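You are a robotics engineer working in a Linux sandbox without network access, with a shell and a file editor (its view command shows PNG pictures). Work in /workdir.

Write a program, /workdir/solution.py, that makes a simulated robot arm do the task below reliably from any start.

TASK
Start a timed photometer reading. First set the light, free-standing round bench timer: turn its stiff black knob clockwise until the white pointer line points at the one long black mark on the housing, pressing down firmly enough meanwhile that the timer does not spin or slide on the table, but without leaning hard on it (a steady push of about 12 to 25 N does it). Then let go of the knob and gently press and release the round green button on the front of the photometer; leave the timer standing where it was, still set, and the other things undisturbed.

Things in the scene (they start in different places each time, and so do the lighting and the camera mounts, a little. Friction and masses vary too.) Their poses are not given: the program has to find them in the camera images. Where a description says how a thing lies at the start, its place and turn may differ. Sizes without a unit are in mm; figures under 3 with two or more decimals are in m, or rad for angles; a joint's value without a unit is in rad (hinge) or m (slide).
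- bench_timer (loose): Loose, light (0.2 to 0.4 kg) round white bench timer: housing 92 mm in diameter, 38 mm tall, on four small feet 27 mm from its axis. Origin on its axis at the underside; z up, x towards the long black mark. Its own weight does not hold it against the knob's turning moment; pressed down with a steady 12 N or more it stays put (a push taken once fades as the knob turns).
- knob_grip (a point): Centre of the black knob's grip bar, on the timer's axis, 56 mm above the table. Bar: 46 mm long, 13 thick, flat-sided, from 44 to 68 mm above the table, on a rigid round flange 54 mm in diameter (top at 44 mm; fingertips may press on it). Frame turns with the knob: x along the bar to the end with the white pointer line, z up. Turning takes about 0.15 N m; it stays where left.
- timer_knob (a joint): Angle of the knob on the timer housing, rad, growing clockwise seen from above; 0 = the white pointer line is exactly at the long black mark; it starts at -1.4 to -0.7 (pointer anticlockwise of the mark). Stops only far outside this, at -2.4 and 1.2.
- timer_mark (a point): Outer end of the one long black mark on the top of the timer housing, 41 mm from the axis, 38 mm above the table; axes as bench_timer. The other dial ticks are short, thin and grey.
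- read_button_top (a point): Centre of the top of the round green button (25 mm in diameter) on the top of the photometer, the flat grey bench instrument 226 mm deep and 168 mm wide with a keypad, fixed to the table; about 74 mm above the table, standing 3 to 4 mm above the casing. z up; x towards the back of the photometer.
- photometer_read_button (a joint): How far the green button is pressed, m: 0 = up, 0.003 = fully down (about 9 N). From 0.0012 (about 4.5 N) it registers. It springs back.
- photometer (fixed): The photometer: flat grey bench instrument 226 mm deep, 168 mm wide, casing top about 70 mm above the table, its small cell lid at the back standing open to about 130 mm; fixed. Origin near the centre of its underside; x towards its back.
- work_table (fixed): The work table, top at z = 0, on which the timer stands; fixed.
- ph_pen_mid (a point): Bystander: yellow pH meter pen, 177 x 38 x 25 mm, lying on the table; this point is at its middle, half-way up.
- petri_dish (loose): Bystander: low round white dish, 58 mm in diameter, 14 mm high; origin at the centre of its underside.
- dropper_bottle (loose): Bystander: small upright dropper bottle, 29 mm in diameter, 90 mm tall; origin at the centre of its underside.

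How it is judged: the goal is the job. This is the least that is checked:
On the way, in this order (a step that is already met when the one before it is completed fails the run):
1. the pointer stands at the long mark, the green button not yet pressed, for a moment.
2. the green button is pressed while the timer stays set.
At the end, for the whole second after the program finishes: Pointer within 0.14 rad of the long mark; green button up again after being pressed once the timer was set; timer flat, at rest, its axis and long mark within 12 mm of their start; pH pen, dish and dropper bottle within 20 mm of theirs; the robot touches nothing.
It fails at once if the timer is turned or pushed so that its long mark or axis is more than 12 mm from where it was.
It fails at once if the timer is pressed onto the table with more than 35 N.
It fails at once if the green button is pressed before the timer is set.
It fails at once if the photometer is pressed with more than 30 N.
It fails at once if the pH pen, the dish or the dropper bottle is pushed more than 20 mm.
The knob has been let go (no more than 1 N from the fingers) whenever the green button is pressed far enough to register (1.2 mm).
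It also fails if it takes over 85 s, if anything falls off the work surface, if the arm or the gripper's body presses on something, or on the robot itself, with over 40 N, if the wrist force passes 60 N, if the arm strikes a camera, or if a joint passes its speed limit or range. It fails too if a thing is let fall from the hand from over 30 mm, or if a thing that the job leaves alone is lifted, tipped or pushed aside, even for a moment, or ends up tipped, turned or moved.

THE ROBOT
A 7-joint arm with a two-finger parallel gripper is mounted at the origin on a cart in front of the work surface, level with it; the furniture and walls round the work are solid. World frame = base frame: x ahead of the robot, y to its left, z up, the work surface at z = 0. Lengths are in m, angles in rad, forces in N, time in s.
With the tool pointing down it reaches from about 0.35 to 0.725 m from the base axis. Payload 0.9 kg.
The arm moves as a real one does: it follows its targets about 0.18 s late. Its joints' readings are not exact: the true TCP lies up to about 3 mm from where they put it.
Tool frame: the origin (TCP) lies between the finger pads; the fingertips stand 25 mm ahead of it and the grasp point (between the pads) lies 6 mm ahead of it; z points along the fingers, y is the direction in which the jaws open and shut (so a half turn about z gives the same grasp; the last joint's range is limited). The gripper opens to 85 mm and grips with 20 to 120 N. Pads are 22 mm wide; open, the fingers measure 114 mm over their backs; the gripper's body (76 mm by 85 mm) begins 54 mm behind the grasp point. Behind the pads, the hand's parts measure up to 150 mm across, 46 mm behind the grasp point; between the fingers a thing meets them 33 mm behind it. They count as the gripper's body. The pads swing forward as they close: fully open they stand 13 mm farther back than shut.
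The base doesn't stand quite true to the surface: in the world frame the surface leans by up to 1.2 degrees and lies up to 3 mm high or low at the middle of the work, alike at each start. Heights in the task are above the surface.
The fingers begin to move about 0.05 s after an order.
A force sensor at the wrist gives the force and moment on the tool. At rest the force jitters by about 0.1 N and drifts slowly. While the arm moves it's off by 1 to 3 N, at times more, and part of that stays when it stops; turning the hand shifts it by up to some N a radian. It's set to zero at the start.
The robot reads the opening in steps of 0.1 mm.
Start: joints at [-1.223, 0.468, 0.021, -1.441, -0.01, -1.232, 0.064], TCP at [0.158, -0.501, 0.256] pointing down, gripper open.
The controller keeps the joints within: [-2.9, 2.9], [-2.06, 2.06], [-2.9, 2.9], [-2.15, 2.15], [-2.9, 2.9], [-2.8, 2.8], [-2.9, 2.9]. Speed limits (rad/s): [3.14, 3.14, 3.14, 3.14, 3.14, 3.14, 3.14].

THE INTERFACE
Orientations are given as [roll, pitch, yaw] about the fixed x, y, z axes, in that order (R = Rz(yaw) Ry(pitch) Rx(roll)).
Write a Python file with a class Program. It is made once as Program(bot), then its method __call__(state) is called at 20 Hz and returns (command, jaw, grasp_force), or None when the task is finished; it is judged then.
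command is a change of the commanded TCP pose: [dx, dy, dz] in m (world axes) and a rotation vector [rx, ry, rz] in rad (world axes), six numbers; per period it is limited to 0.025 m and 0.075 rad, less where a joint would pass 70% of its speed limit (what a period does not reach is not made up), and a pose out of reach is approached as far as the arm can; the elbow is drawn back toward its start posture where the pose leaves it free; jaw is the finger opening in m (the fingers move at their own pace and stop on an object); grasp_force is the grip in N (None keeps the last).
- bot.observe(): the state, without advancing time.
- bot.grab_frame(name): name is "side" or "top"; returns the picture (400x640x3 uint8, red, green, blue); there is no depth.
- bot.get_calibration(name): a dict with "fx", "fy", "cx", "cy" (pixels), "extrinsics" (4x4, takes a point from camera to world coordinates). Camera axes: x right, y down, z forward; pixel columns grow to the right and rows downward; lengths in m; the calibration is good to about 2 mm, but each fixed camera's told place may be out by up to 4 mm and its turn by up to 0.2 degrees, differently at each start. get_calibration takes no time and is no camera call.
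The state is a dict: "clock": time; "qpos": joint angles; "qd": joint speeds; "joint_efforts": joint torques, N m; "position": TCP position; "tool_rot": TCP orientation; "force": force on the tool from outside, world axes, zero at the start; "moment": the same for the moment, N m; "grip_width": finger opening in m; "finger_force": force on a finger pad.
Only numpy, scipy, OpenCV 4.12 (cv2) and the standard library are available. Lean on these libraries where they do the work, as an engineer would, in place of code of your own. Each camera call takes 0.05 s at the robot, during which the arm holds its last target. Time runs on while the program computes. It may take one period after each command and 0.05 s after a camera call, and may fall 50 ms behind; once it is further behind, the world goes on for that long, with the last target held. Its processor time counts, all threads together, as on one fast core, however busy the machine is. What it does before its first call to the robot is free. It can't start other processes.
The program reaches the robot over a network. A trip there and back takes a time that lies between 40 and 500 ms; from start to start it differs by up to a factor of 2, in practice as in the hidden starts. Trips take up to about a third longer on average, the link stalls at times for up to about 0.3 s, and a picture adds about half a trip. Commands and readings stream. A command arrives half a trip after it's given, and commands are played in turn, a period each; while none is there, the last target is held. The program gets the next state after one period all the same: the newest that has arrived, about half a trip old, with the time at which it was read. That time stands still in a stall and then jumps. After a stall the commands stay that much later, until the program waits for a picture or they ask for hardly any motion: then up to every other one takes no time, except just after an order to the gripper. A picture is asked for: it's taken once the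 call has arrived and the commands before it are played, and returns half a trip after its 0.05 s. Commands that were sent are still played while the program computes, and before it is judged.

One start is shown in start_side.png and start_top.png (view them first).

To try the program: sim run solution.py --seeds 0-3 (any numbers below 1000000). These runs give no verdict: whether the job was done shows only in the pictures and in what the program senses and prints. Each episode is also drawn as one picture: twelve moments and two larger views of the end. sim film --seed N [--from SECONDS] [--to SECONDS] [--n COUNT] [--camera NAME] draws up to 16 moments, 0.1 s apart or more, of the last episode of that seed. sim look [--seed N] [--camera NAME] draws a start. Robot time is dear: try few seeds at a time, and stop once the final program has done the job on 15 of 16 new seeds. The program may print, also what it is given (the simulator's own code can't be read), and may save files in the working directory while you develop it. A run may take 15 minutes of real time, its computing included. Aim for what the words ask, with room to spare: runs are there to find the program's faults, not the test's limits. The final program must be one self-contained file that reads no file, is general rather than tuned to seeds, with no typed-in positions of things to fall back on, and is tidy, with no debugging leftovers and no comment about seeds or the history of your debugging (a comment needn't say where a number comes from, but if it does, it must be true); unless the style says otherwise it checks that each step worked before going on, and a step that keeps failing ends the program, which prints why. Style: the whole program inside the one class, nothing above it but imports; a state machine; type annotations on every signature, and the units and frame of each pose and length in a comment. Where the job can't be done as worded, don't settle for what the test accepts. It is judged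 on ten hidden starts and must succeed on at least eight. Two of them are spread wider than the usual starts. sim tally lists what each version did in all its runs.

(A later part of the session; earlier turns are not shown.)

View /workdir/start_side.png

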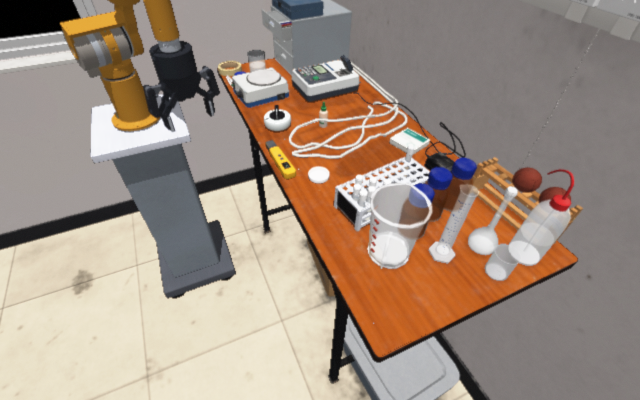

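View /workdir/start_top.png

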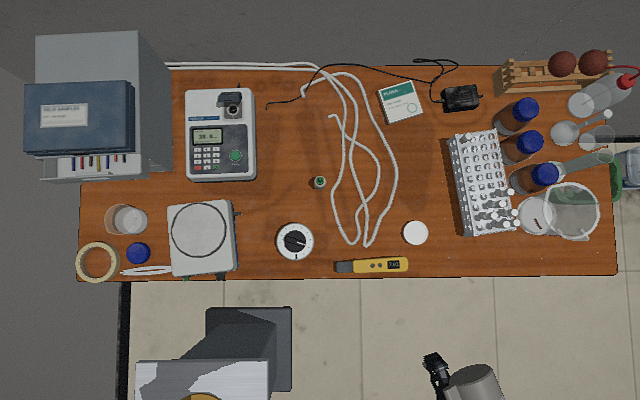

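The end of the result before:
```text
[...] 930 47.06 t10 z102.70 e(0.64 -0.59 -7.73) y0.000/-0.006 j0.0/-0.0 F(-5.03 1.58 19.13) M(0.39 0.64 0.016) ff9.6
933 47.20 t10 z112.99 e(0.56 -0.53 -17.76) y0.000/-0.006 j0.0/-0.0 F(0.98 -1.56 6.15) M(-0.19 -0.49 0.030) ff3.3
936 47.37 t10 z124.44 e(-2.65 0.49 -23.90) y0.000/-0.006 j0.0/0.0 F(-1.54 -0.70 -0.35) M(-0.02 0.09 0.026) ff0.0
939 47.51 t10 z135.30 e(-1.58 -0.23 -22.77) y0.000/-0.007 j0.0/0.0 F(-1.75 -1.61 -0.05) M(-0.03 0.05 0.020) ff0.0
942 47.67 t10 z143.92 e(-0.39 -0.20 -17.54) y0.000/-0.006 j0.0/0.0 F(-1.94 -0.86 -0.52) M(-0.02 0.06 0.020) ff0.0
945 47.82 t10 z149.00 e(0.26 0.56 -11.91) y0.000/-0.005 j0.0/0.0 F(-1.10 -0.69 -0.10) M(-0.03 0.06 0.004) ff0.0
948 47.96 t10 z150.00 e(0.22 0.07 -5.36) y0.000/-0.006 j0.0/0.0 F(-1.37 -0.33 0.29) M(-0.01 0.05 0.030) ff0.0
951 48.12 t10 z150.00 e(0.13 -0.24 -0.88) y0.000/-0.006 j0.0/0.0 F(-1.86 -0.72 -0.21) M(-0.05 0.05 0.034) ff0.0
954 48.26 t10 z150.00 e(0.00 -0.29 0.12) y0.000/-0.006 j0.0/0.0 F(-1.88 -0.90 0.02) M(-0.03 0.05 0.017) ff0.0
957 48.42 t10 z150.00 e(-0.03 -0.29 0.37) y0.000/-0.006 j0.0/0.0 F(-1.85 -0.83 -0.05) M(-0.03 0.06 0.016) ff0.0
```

```bash
cd /workdir; python3 -c "
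import numpy as np
np.set_printoptions(precision=2,suppress=True,linewidth=160)
L=np.load('data/log.npy')
for a,b,k in((84,120,3),(160,262,3),(372,450,4),(516,620,3),(846,915,4)):
  print()
  for i in range(a,b,k): print(i,'%.2f z%.2f'%(L[i,0],L[i,4]*1e3),(L[i,7:10]-L[i,2:5])*1e3,(L[i,19:]-L[a,19:])*1e3,'%.1f'%L[i,14])
print(L[500,19:],L[900,19:])
d=np.diff(L[:,0]);print([(i,round(x,2)) for i,x in enumerate(d) if x>.11])
"
```

```text

84 4.35 z78.00 [-0.01 -0.27  3.34] [0. 0. 0. 0. 0. 0. 0.] -0.6
87 4.49 z78.00 [ 0.09 -0.32  1.36] [ 2.57  4.02 -3.7  -0.57  2.85  5.25 -2.57] -0.2
90 4.65 z78.00 [-0.15 -0.24  0.8 ] [ 5.19  5.4  -7.46 -0.57  6.05  6.5  -5.41] -0.1
93 4.80 z78.00 [-0.57 -0.1   0.45] [  7.49   6.31 -10.79  -0.57   8.95   6.59  -7.99] -0.1
96 4.95 z78.00 [-0.98  0.02  0.18] [  9.68   7.06 -13.95  -0.57  11.71   6.59 -10.44] -0.0
99 5.10 z78.00 [-1.1   0.07  0.06] [ 11.75   7.72 -16.95  -0.08  14.34   6.59 -12.77] -0.3
102 5.25 z78.00 [-0.33 -0.18  0.38] [ 13.71   8.27 -19.77   2.11  16.81   6.59 -14.98] 0.1
105 5.40 z78.00 [ 0.02 -0.29  0.51] [ 15.57   8.8  -22.47   3.44  19.18   6.6  -17.07] -0.2
108 5.55 z78.00 [ 0.21 -0.35  0.56] [ 17.33   9.31 -25.03   4.4   21.43   6.6  -19.06] 0.2
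111 5.70 z78.00 [ 0.31 -0.39  0.59] [ 19.01   9.78 -27.45   5.18  23.56   6.59 -20.96] 0.0
114 5.85 z78.00 [ 0.34 -0.4   0.61] [ 20.59  10.22 -29.75   5.87  25.58   6.4  -22.74] -0.1
117 5.99 z78.00 [ 0.18 -0.35  0.61] [ 22.01  10.62 -31.82   6.45  27.4    5.63 -24.35] -0.1

160 8.15 z78.00 [-0.7  -0.18  0.54] [0. 0. 0. 0. 0. 0. 0.] -0.0
163 8.30 z78.06 [-0.03 -0.35  0.52] [ 1.27  0.87 -1.37  1.75  0.54 -0.    0.  ] 0.0
166 8.44 z78.25 [ 0.28 -0.36  0.34] [ 1.76  1.22 -1.76  2.46  0.75 -0.   -3.47] 0.1
169 8.60 z78.55 [ 0.86 -0.4  -0.13] [ -1.54   1.21   4.17   2.46  -5.76  -0.01 -38.61] -0.4
172 8.74 z78.93 [ 1.5  -0.05 -1.41] [ -16.07   -0.06   26.55   -0.74  -24.9     0.   -111.41] 0.3
175 8.89 z79.35 [ 0.91  0.09 -1.8 ] [ -40.65   -6.68   61.94  -10.27  -55.65   -0.   -231.06] -0.1
178 9.03 z79.79 [ 0.81  0.12 -1.92] [ -70.26  -14.39  104.2   -21.47  -91.56    0.87 -377.07] 1.7
181 9.19 z80.21 [ 0.76  0.14 -1.94] [-107.06  -22.9   156.18  -35.17 -134.7     1.22 -563.61] -0.2
184 9.34 z80.56 [ 0.92  0.1  -1.88] [-141.92  -29.97  204.99  -47.92 -174.3     1.22 -748.94] -0.1
187 9.45 z80.82 [ 1.19  0.07 -1.83] [-165.38  -34.2   237.66  -56.36 -200.22    1.22 -880.47] 0.8
190 9.64 z80.97 [ 1.8  -0.   -1.49] [ -198.55   -39.54   283.58   -68.09  -235.89     1.22 -1087.75] 0.5
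193 9.79 z81.00 [ 1.79 -0.   -1.22] [ -213.65   -41.81   304.38   -73.32  -251.69    -0.2  -1211.38] 0.1
196 9.95 z81.00 [ 1.8  -0.01 -1.06] [ -217.36   -42.51   309.47   -74.53  -255.42    -0.72 -1292.46] -0.2
199 10.09 z81.00 [ 1.09 -0.17 -1.01] [ -214.17   -42.81   304.3    -74.53  -251.89    -0.72 -1325.92] -0.1
202 10.24 z81.00 [-1.07 -0.21 -0.74] [ -203.45   -43.99   287.95   -74.47  -239.59    -1.04 -1344.14] 0.1
205 10.40 z81.00 [-0.74 -0.14  0.09] [ -190.99   -44.08   271.36   -69.82  -226.51    -1.03 -1357.76] 0.0
208 10.54 z81.00 [-0.22 -0.27  0.93] [ -180.54   -44.08   257.11   -65.33  -215.25    -1.03 -1368.42] 0.1
211 10.70 z81.00 [ 0.09 -0.41  1.75] [ -169.65   -44.08   242.02   -61.05  -203.27    -1.03 -1379.52] 0.2
214 10.84 z81.00 [ 0.26 -0.49  2.17] [ -160.48   -43.47   229.24   -57.48  -193.1     -1.04 -1388.92] -0.1
217 11.00 z81.00 [-0.04 -0.35  1.34] [ -150.82   -40.24   215.73   -53.9   -182.24    -1.04 -1398.89] -0.2
220 11.14 z81.00 [-0.18 -0.29  0.88] [ -142.61   -37.93   204.27   -50.81  -173.02    -1.03 -1407.38] 0.0
223 11.30 z81.00 [-0.05 -0.3   0.7 ] [ -133.94   -36.05   192.12   -47.52  -163.2     -0.41 -1416.39] -0.0
226 11.44 z81.00 [-0.   -0.29  0.64] [ -126.59   -34.61   181.83   -44.77  -154.84    -0.26 -1424.04] -0.2
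229 11.59 z81.00 [ 0.02 -0.3   0.62] [ -119.22   -33.2    171.47   -42.    -146.39    -0.23 -1431.76] -0.0
232 11.74 z81.00 [ 0.06 -0.31  0.61] [ -112.24   -31.85   161.66   -39.37  -138.36    -0.23 -1439.09] -0.1
235 11.89 z81.00 [ 0.11 -0.32  0.61] [ -105.64   -30.53   152.36   -36.87  -130.71    -0.23 -1446.04] -0.2
238 12.05 z81.00 [ 0.16 -0.33  0.61] [  -99.05   -29.2    143.06   -34.37  -123.04    -0.24 -1453.01] -0.2
241 12.19 z81.00 [ 0.22 -0.34  0.61] [  -93.47   -28.04   135.17   -32.24  -116.5     -0.23 -1458.94] -0.1
244 12.34 z81.00 [ 0.28 -0.36  0.61] [  -87.86   -26.84   127.24   -30.11  -109.92    -0.23 -1464.9 ] -0.1
247 12.50 z81.00 [ 0.35 -0.38  0.61] [  -82.28   -25.63   119.32   -27.97  -103.32    -0.23 -1470.86] -0.0
250 12.65 z81.00 [ 0.42 -0.4   0.61] [  -77.27   -24.52   112.21   -26.05   -97.38    -0.23 -1476.23] -0.0
253 12.79 z81.00 [ 0.26 -0.36  0.61] [  -72.79   -23.5    105.83   -24.33   -92.03    -1.05 -1481.03] -0.1
256 12.95 z81.00 [ 0.16 -0.33  0.61] [  -68.05   -22.4     99.08   -22.51   -86.35    -1.7  -1486.14] -0.0
259 13.10 z81.00 [ 0.11 -0.32  0.61] [  -63.8    -21.4     93.02   -20.87   -81.25    -2.16 -1490.73] -0.2

372 18.75 z72.12 [ 0.06 -0.31  1.34] [0. 0. 0. 0. 0. 0. 0.] 0.1
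376 18.94 z71.64 [ 0.06 -0.31  1.37] [ 0.69  1.   -1.01 -0.    0.98  1.   -0.85] 0.1
380 19.15 z71.16 [ 0.08 -0.31  1.36] [ 1.39  2.1  -2.04  0.    1.97  2.1  -1.73] 0.1
384 19.34 z70.68 [ 0.11 -0.32  1.39] [ 1.98  3.09 -2.92  0.    2.84  3.11 -2.49] -0.2
388 19.53 z70.20 [ 0.13 -0.33  1.42] [ 2.55  4.07 -3.75  0.    3.66  4.13 -3.21] -0.0
392 19.74 z69.72 [ 0.18 -0.34  1.42] [ 3.12  5.12 -4.59  0.    4.5   5.24 -3.95] 0.1
396 19.94 z69.24 [ 0.22 -0.36  1.43] [ 3.63  6.13 -5.34  0.    5.26  6.3  -4.61] 0.1
400 20.15 z68.76 [ 0.28 -0.38  1.38] [ 4.18  7.29 -6.17 -0.    6.11  7.57 -5.35] 0.2
404 20.35 z68.28 [ 0.34 -0.39  1.38] [ 4.64  8.33 -6.84  0.01  6.81  8.69 -5.96] 0.1
408 20.55 z67.80 [ 0.4  -0.42  1.42] [ 5.04  9.27 -7.44  0.    7.44  9.74 -6.51] 0.0
412 20.74 z67.32 [ 0.47 -0.44  1.48] [ 5.4  10.17 -7.96  0.01  8.   10.75 -7.01] -0.1
416 20.95 z66.84 [ 0.54 -0.46  1.49] [ 5.77 11.17 -8.52  0.    8.59 11.87 -7.52] 0.1
420 21.15 z66.36 [ 0.61 -0.48  1.52] [ 6.11 12.13 -9.02  0.    9.13 12.95 -8.  ] 0.1
424 21.35 z65.88 [ 0.56 -0.47  1.5 ] [ 6.43 13.07 -9.48 -0.27  9.64 14.06 -8.45] 0.2
428 21.54 z65.40 [ 0.19 -0.35  1.36] [ 6.71 13.98 -9.91 -1.12 10.13 15.08 -8.86] 0.2
432 21.74 z64.92 [ 0.23 -0.41  1.65] [  7.04  14.43 -10.43  -1.13  10.5   15.76  -9.24] 4.2
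436 21.95 z64.44 [ 0.29 -0.5   2.  ] [  7.37  14.77 -11.    -1.08  10.85  16.35  -9.62] 8.6
440 22.15 z64.20 [ 0.34 -0.57  2.15] [  7.69  15.03 -11.52  -1.05  11.18  16.86  -9.95] 12.0
444 22.15 z64.20 [ 0.34 -0.57  2.15] [  7.69  15.03 -11.52  -1.05  11.18  16.86  -9.95] 12.0
448 22.55 z64.20 [ 0.38 -0.62  2.08] [  8.16  15.25 -12.24  -1.02  11.73  17.35 -10.5 ] 14.3

516 25.95 z64.20 [0.16 0.03 2.22] [0. 0. 0. 0. 0. 0. 0.] 29.8
519 26.10 z64.20 [0.16 0.02 2.22] [ 0.06  0.   -0.06 -0.    0.    0.   -0.06] 29.7
522 26.24 z64.37 [0.16 0.03 2.05] [ 0.11  0.01 -0.11 -0.    0.    0.01 -0.12] 29.4
525 26.39 z64.54 [0.16 0.04 1.88] [ 0.17  0.01 -0.19  0.    0.13  0.02 -0.15] 29.3
528 26.54 z64.70 [0.14 0.04 1.73] [ 0.32  0.02 -0.47  0.01  0.46  0.05 -0.16] 28.6
531 26.70 z64.85 [0.11 0.06 1.61] [ 0.88  0.04 -1.23  0.02  1.17  0.13  0.59] 26.2
534 26.84 z64.95 [0.07 0.13 1.54] [ 1.97  0.09 -2.6   0.04  2.33  0.28  4.63] 22.1
537 26.92 z64.98 [0.06 0.16 1.57] [ 2.81  0.13 -3.7   0.13  3.25  0.38  8.15] 18.1
540 27.15 z64.98 [0.08 0.11 1.61] [ 6.22  1.02 -8.85  1.25  8.14  0.42 24.52] 15.7
543 27.30 z64.94 [0.09 0.08 1.65] [  7.38   1.37 -10.6    1.67   9.81   0.41  30.9 ] 15.3
546 27.45 z64.91 [0.12 0.01 1.68] [ 10.39   2.31 -15.24   2.8   14.25   0.38  46.54] 16.5
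549 27.59 z64.88 [ 0.17 -0.1   1.7 ] [ 14.86   3.71 -22.03   4.43  20.59   0.32  69.5 ] 17.2
552 27.75 z64.87 [ 0.2  -0.24  1.73] [ 21.06   5.86 -31.48   7.1   29.4   -0.56 102.58] 17.0
555 27.90 z64.85 [ 0.24 -0.41  1.75] [ 27.88   8.28 -41.94  10.06  39.17  -1.6  140.33] 16.5
558 28.05 z64.82 [ 0.27 -0.6   1.78] [ 35.4   11.02 -53.54  13.34  50.04  -2.82 183.63] 17.0
561 28.20 z64.80 [ 0.3  -0.81  1.82] [ 43.39  14.01 -65.93  16.82  61.67  -4.2  231.63] 15.9
564 28.35 z64.77 [ 0.3  -1.04  1.86] [ 51.57  17.16 -78.72  20.39  73.67  -5.72 283.23] 15.9
567 28.42 z64.74 [ 0.31 -1.14  1.89] [ 55.2   18.58 -84.41  21.97  79.03  -6.43 307.01] 16.5
570 28.42 z64.71 [ 0.31 -1.14  1.92] [ 55.2   18.58 -84.41  21.97  79.03  -6.43 307.01] 16.5
573 28.78 z64.68 [ 0.28 -1.7   1.97] [  73.39   25.99 -113.23   29.93  106.14  -10.24  436.68] 16.2
576 28.95 z64.65 [ 0.25 -1.9   2.01] [  79.14   28.44 -122.53   32.46  114.97  -11.55  485.81] 15.9
579 29.09 z64.62 [ 0.21 -2.08  2.05] [  84.04   30.56 -130.45   34.6   122.43  -12.73  531.05] 15.8
582 29.25 z64.58 [ 0.16 -2.27  2.09] [  88.58   32.58 -137.86   36.59  129.35  -13.84  579.87] 15.8
585 29.39 z64.55 [ 0.11 -2.42  2.12] [  91.5    33.9  -142.69   37.87  133.81  -14.57  619.58] 16.0
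588 29.55 z64.52 [ 0.07 -2.55  2.15] [  93.37   34.78 -145.9    38.7   136.7   -15.04  658.32] 15.8
591 29.69 z64.49 [ 0.03 -2.65  2.18] [  93.83   35.03 -146.82   38.91  137.41  -15.14  687.5 ] 15.8
594 29.84 z64.46 [ 0.01 -2.69  2.22] [  93.8    35.03 -146.86   38.9   137.35  -15.13  712.68] 16.1
597 30.00 z64.43 [ 0.04 -2.66  2.25] [  93.82   35.02 -146.82   38.92  137.4   -15.12  733.27] 15.7
600 30.15 z64.41 [ 0.14 -2.67  2.18] [  92.92   34.95 -144.34   38.91  133.14  -15.33  747.66] 23.5
603 30.15 z64.41 [ 0.14 -2.67  2.18] [  92.92   34.95 -144.34   38.91  133.14  -15.33  747.66] 23.5
606 30.44 z64.41 [ 0.31 -2.77  2.11] [  86.4    33.4  -134.25   38.41  122.37  -16.55  765.11] 29.8
609 30.60 z64.41 [ 0.29 -2.75  2.12] [  82.23   31.88 -127.84   37.18  116.02  -16.45  771.28] 28.3
612 30.75 z64.41 [ 0.28 -2.74  2.12] [  78.36   30.48 -121.93   35.96  110.21  -16.2   776.38] 27.7
615 30.89 z64.41 [ 0.28 -2.74  2.11] [  74.91   29.08 -116.62   34.52  105.02  -15.37  780.87] 27.7
618 31.04 z64.41 [ 0.28 -2.74  2.11] [  71.44   27.69 -111.26   33.05   99.77  -14.53  785.36] 27.7

846 42.86 z102.60 [ 0.05 -0.31  1.76] [0. 0. 0. 0. 0. 0. 0.] 0.1
850 43.07 z101.80 [ 0.07 -0.31  1.74] [ 1.46  1.42 -2.64  0.    2.01  1.65 -1.41] 0.2
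854 43.27 z101.00 [ 0.1  -0.32  1.76] [ 2.76  2.77 -4.99  0.    3.8   3.24 -2.68] 0.1
858 43.47 z100.20 [ 0.15 -0.34  1.8 ] [ 3.97  4.08 -7.17  0.    5.46  4.83 -3.84] -0.0
862 43.67 z99.40 [ 0.22 -0.36  1.84] [ 5.09  5.38 -9.19  0.    7.    6.42 -4.93] 0.2
866 43.86 z98.60 [ 0.29 -0.38  1.92] [  6.09   6.61 -11.    -0.     8.36   7.94  -5.89] 0.1
870 44.07 z97.80 [ 0.38 -0.42  1.97] [  7.08   7.9  -12.79   0.     9.7    9.56  -6.82] 0.1
874 44.26 z97.00 [ 0.47 -0.44  2.29] [  7.7    8.73 -13.9    0.01  10.57  10.66  -7.44] -0.0
878 44.46 z96.20 [ 0.56 -0.48  2.4 ] [  8.5    9.9  -15.38   0.    11.65  12.15  -8.2 ] -0.1
882 44.65 z95.40 [ 0.63 -0.51  2.65] [  9.29  10.86 -16.79   0.02  12.66  13.36  -8.91] 1.5
886 44.87 z94.60 [ 0.62 -0.53  2.68] [ 10.11  11.92 -18.28  -0.52  13.66  15.27  -9.68] 3.3
890 45.07 z93.80 [ 0.62 -0.55  2.73] [ 10.8   12.96 -19.54  -1.01  14.53  17.04 -10.34] 5.5
894 45.26 z93.00 [ 0.63 -0.56  2.96] [ 11.45  13.86 -20.71  -1.18  15.34  18.23 -10.92] 6.9
898 45.47 z92.20 [ 0.64 -0.58  3.2 ] [ 12.11  14.74 -21.89  -1.37  16.16  19.44 -11.5 ] 8.2
902 45.56 z91.40 [ 0.64 -0.59  3.75] [ 12.4   15.12 -22.4   -1.45  16.51  19.97 -11.74] 8.9
906 45.86 z91.20 [ 0.66 -0.61  3.82] [ 13.38  15.45 -24.01  -1.39  17.54  20.59 -12.47] 15.7
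910 46.07 z91.20 [ 0.67 -0.61  3.78] [ 14.06  15.59 -25.13  -1.36  18.29  20.96 -13.01] 18.6
914 46.26 z91.20 [ 0.66 -0.61  3.77] [ 14.53  15.64 -25.94  -1.35  18.9   21.19 -13.46] 19.4
[-0.28  0.66 -0.04 -1.78  0.04 -0.7  -0.72] [-0.34  0.81  0.07 -1.32 -0.06 -1.01 -0.24]
[(0, np.float64(0.19)), (444, np.float64(0.23)), (482, np.float64(0.24)), (539, np.float64(0.23)), (570, np.float64(0.28)), (603, np.float64(0.2)), (636, np.float64(0.18)), (715, np.float64(0.46)), (868, np.float64(0.13)), (902, np.float64(0.15))]
```

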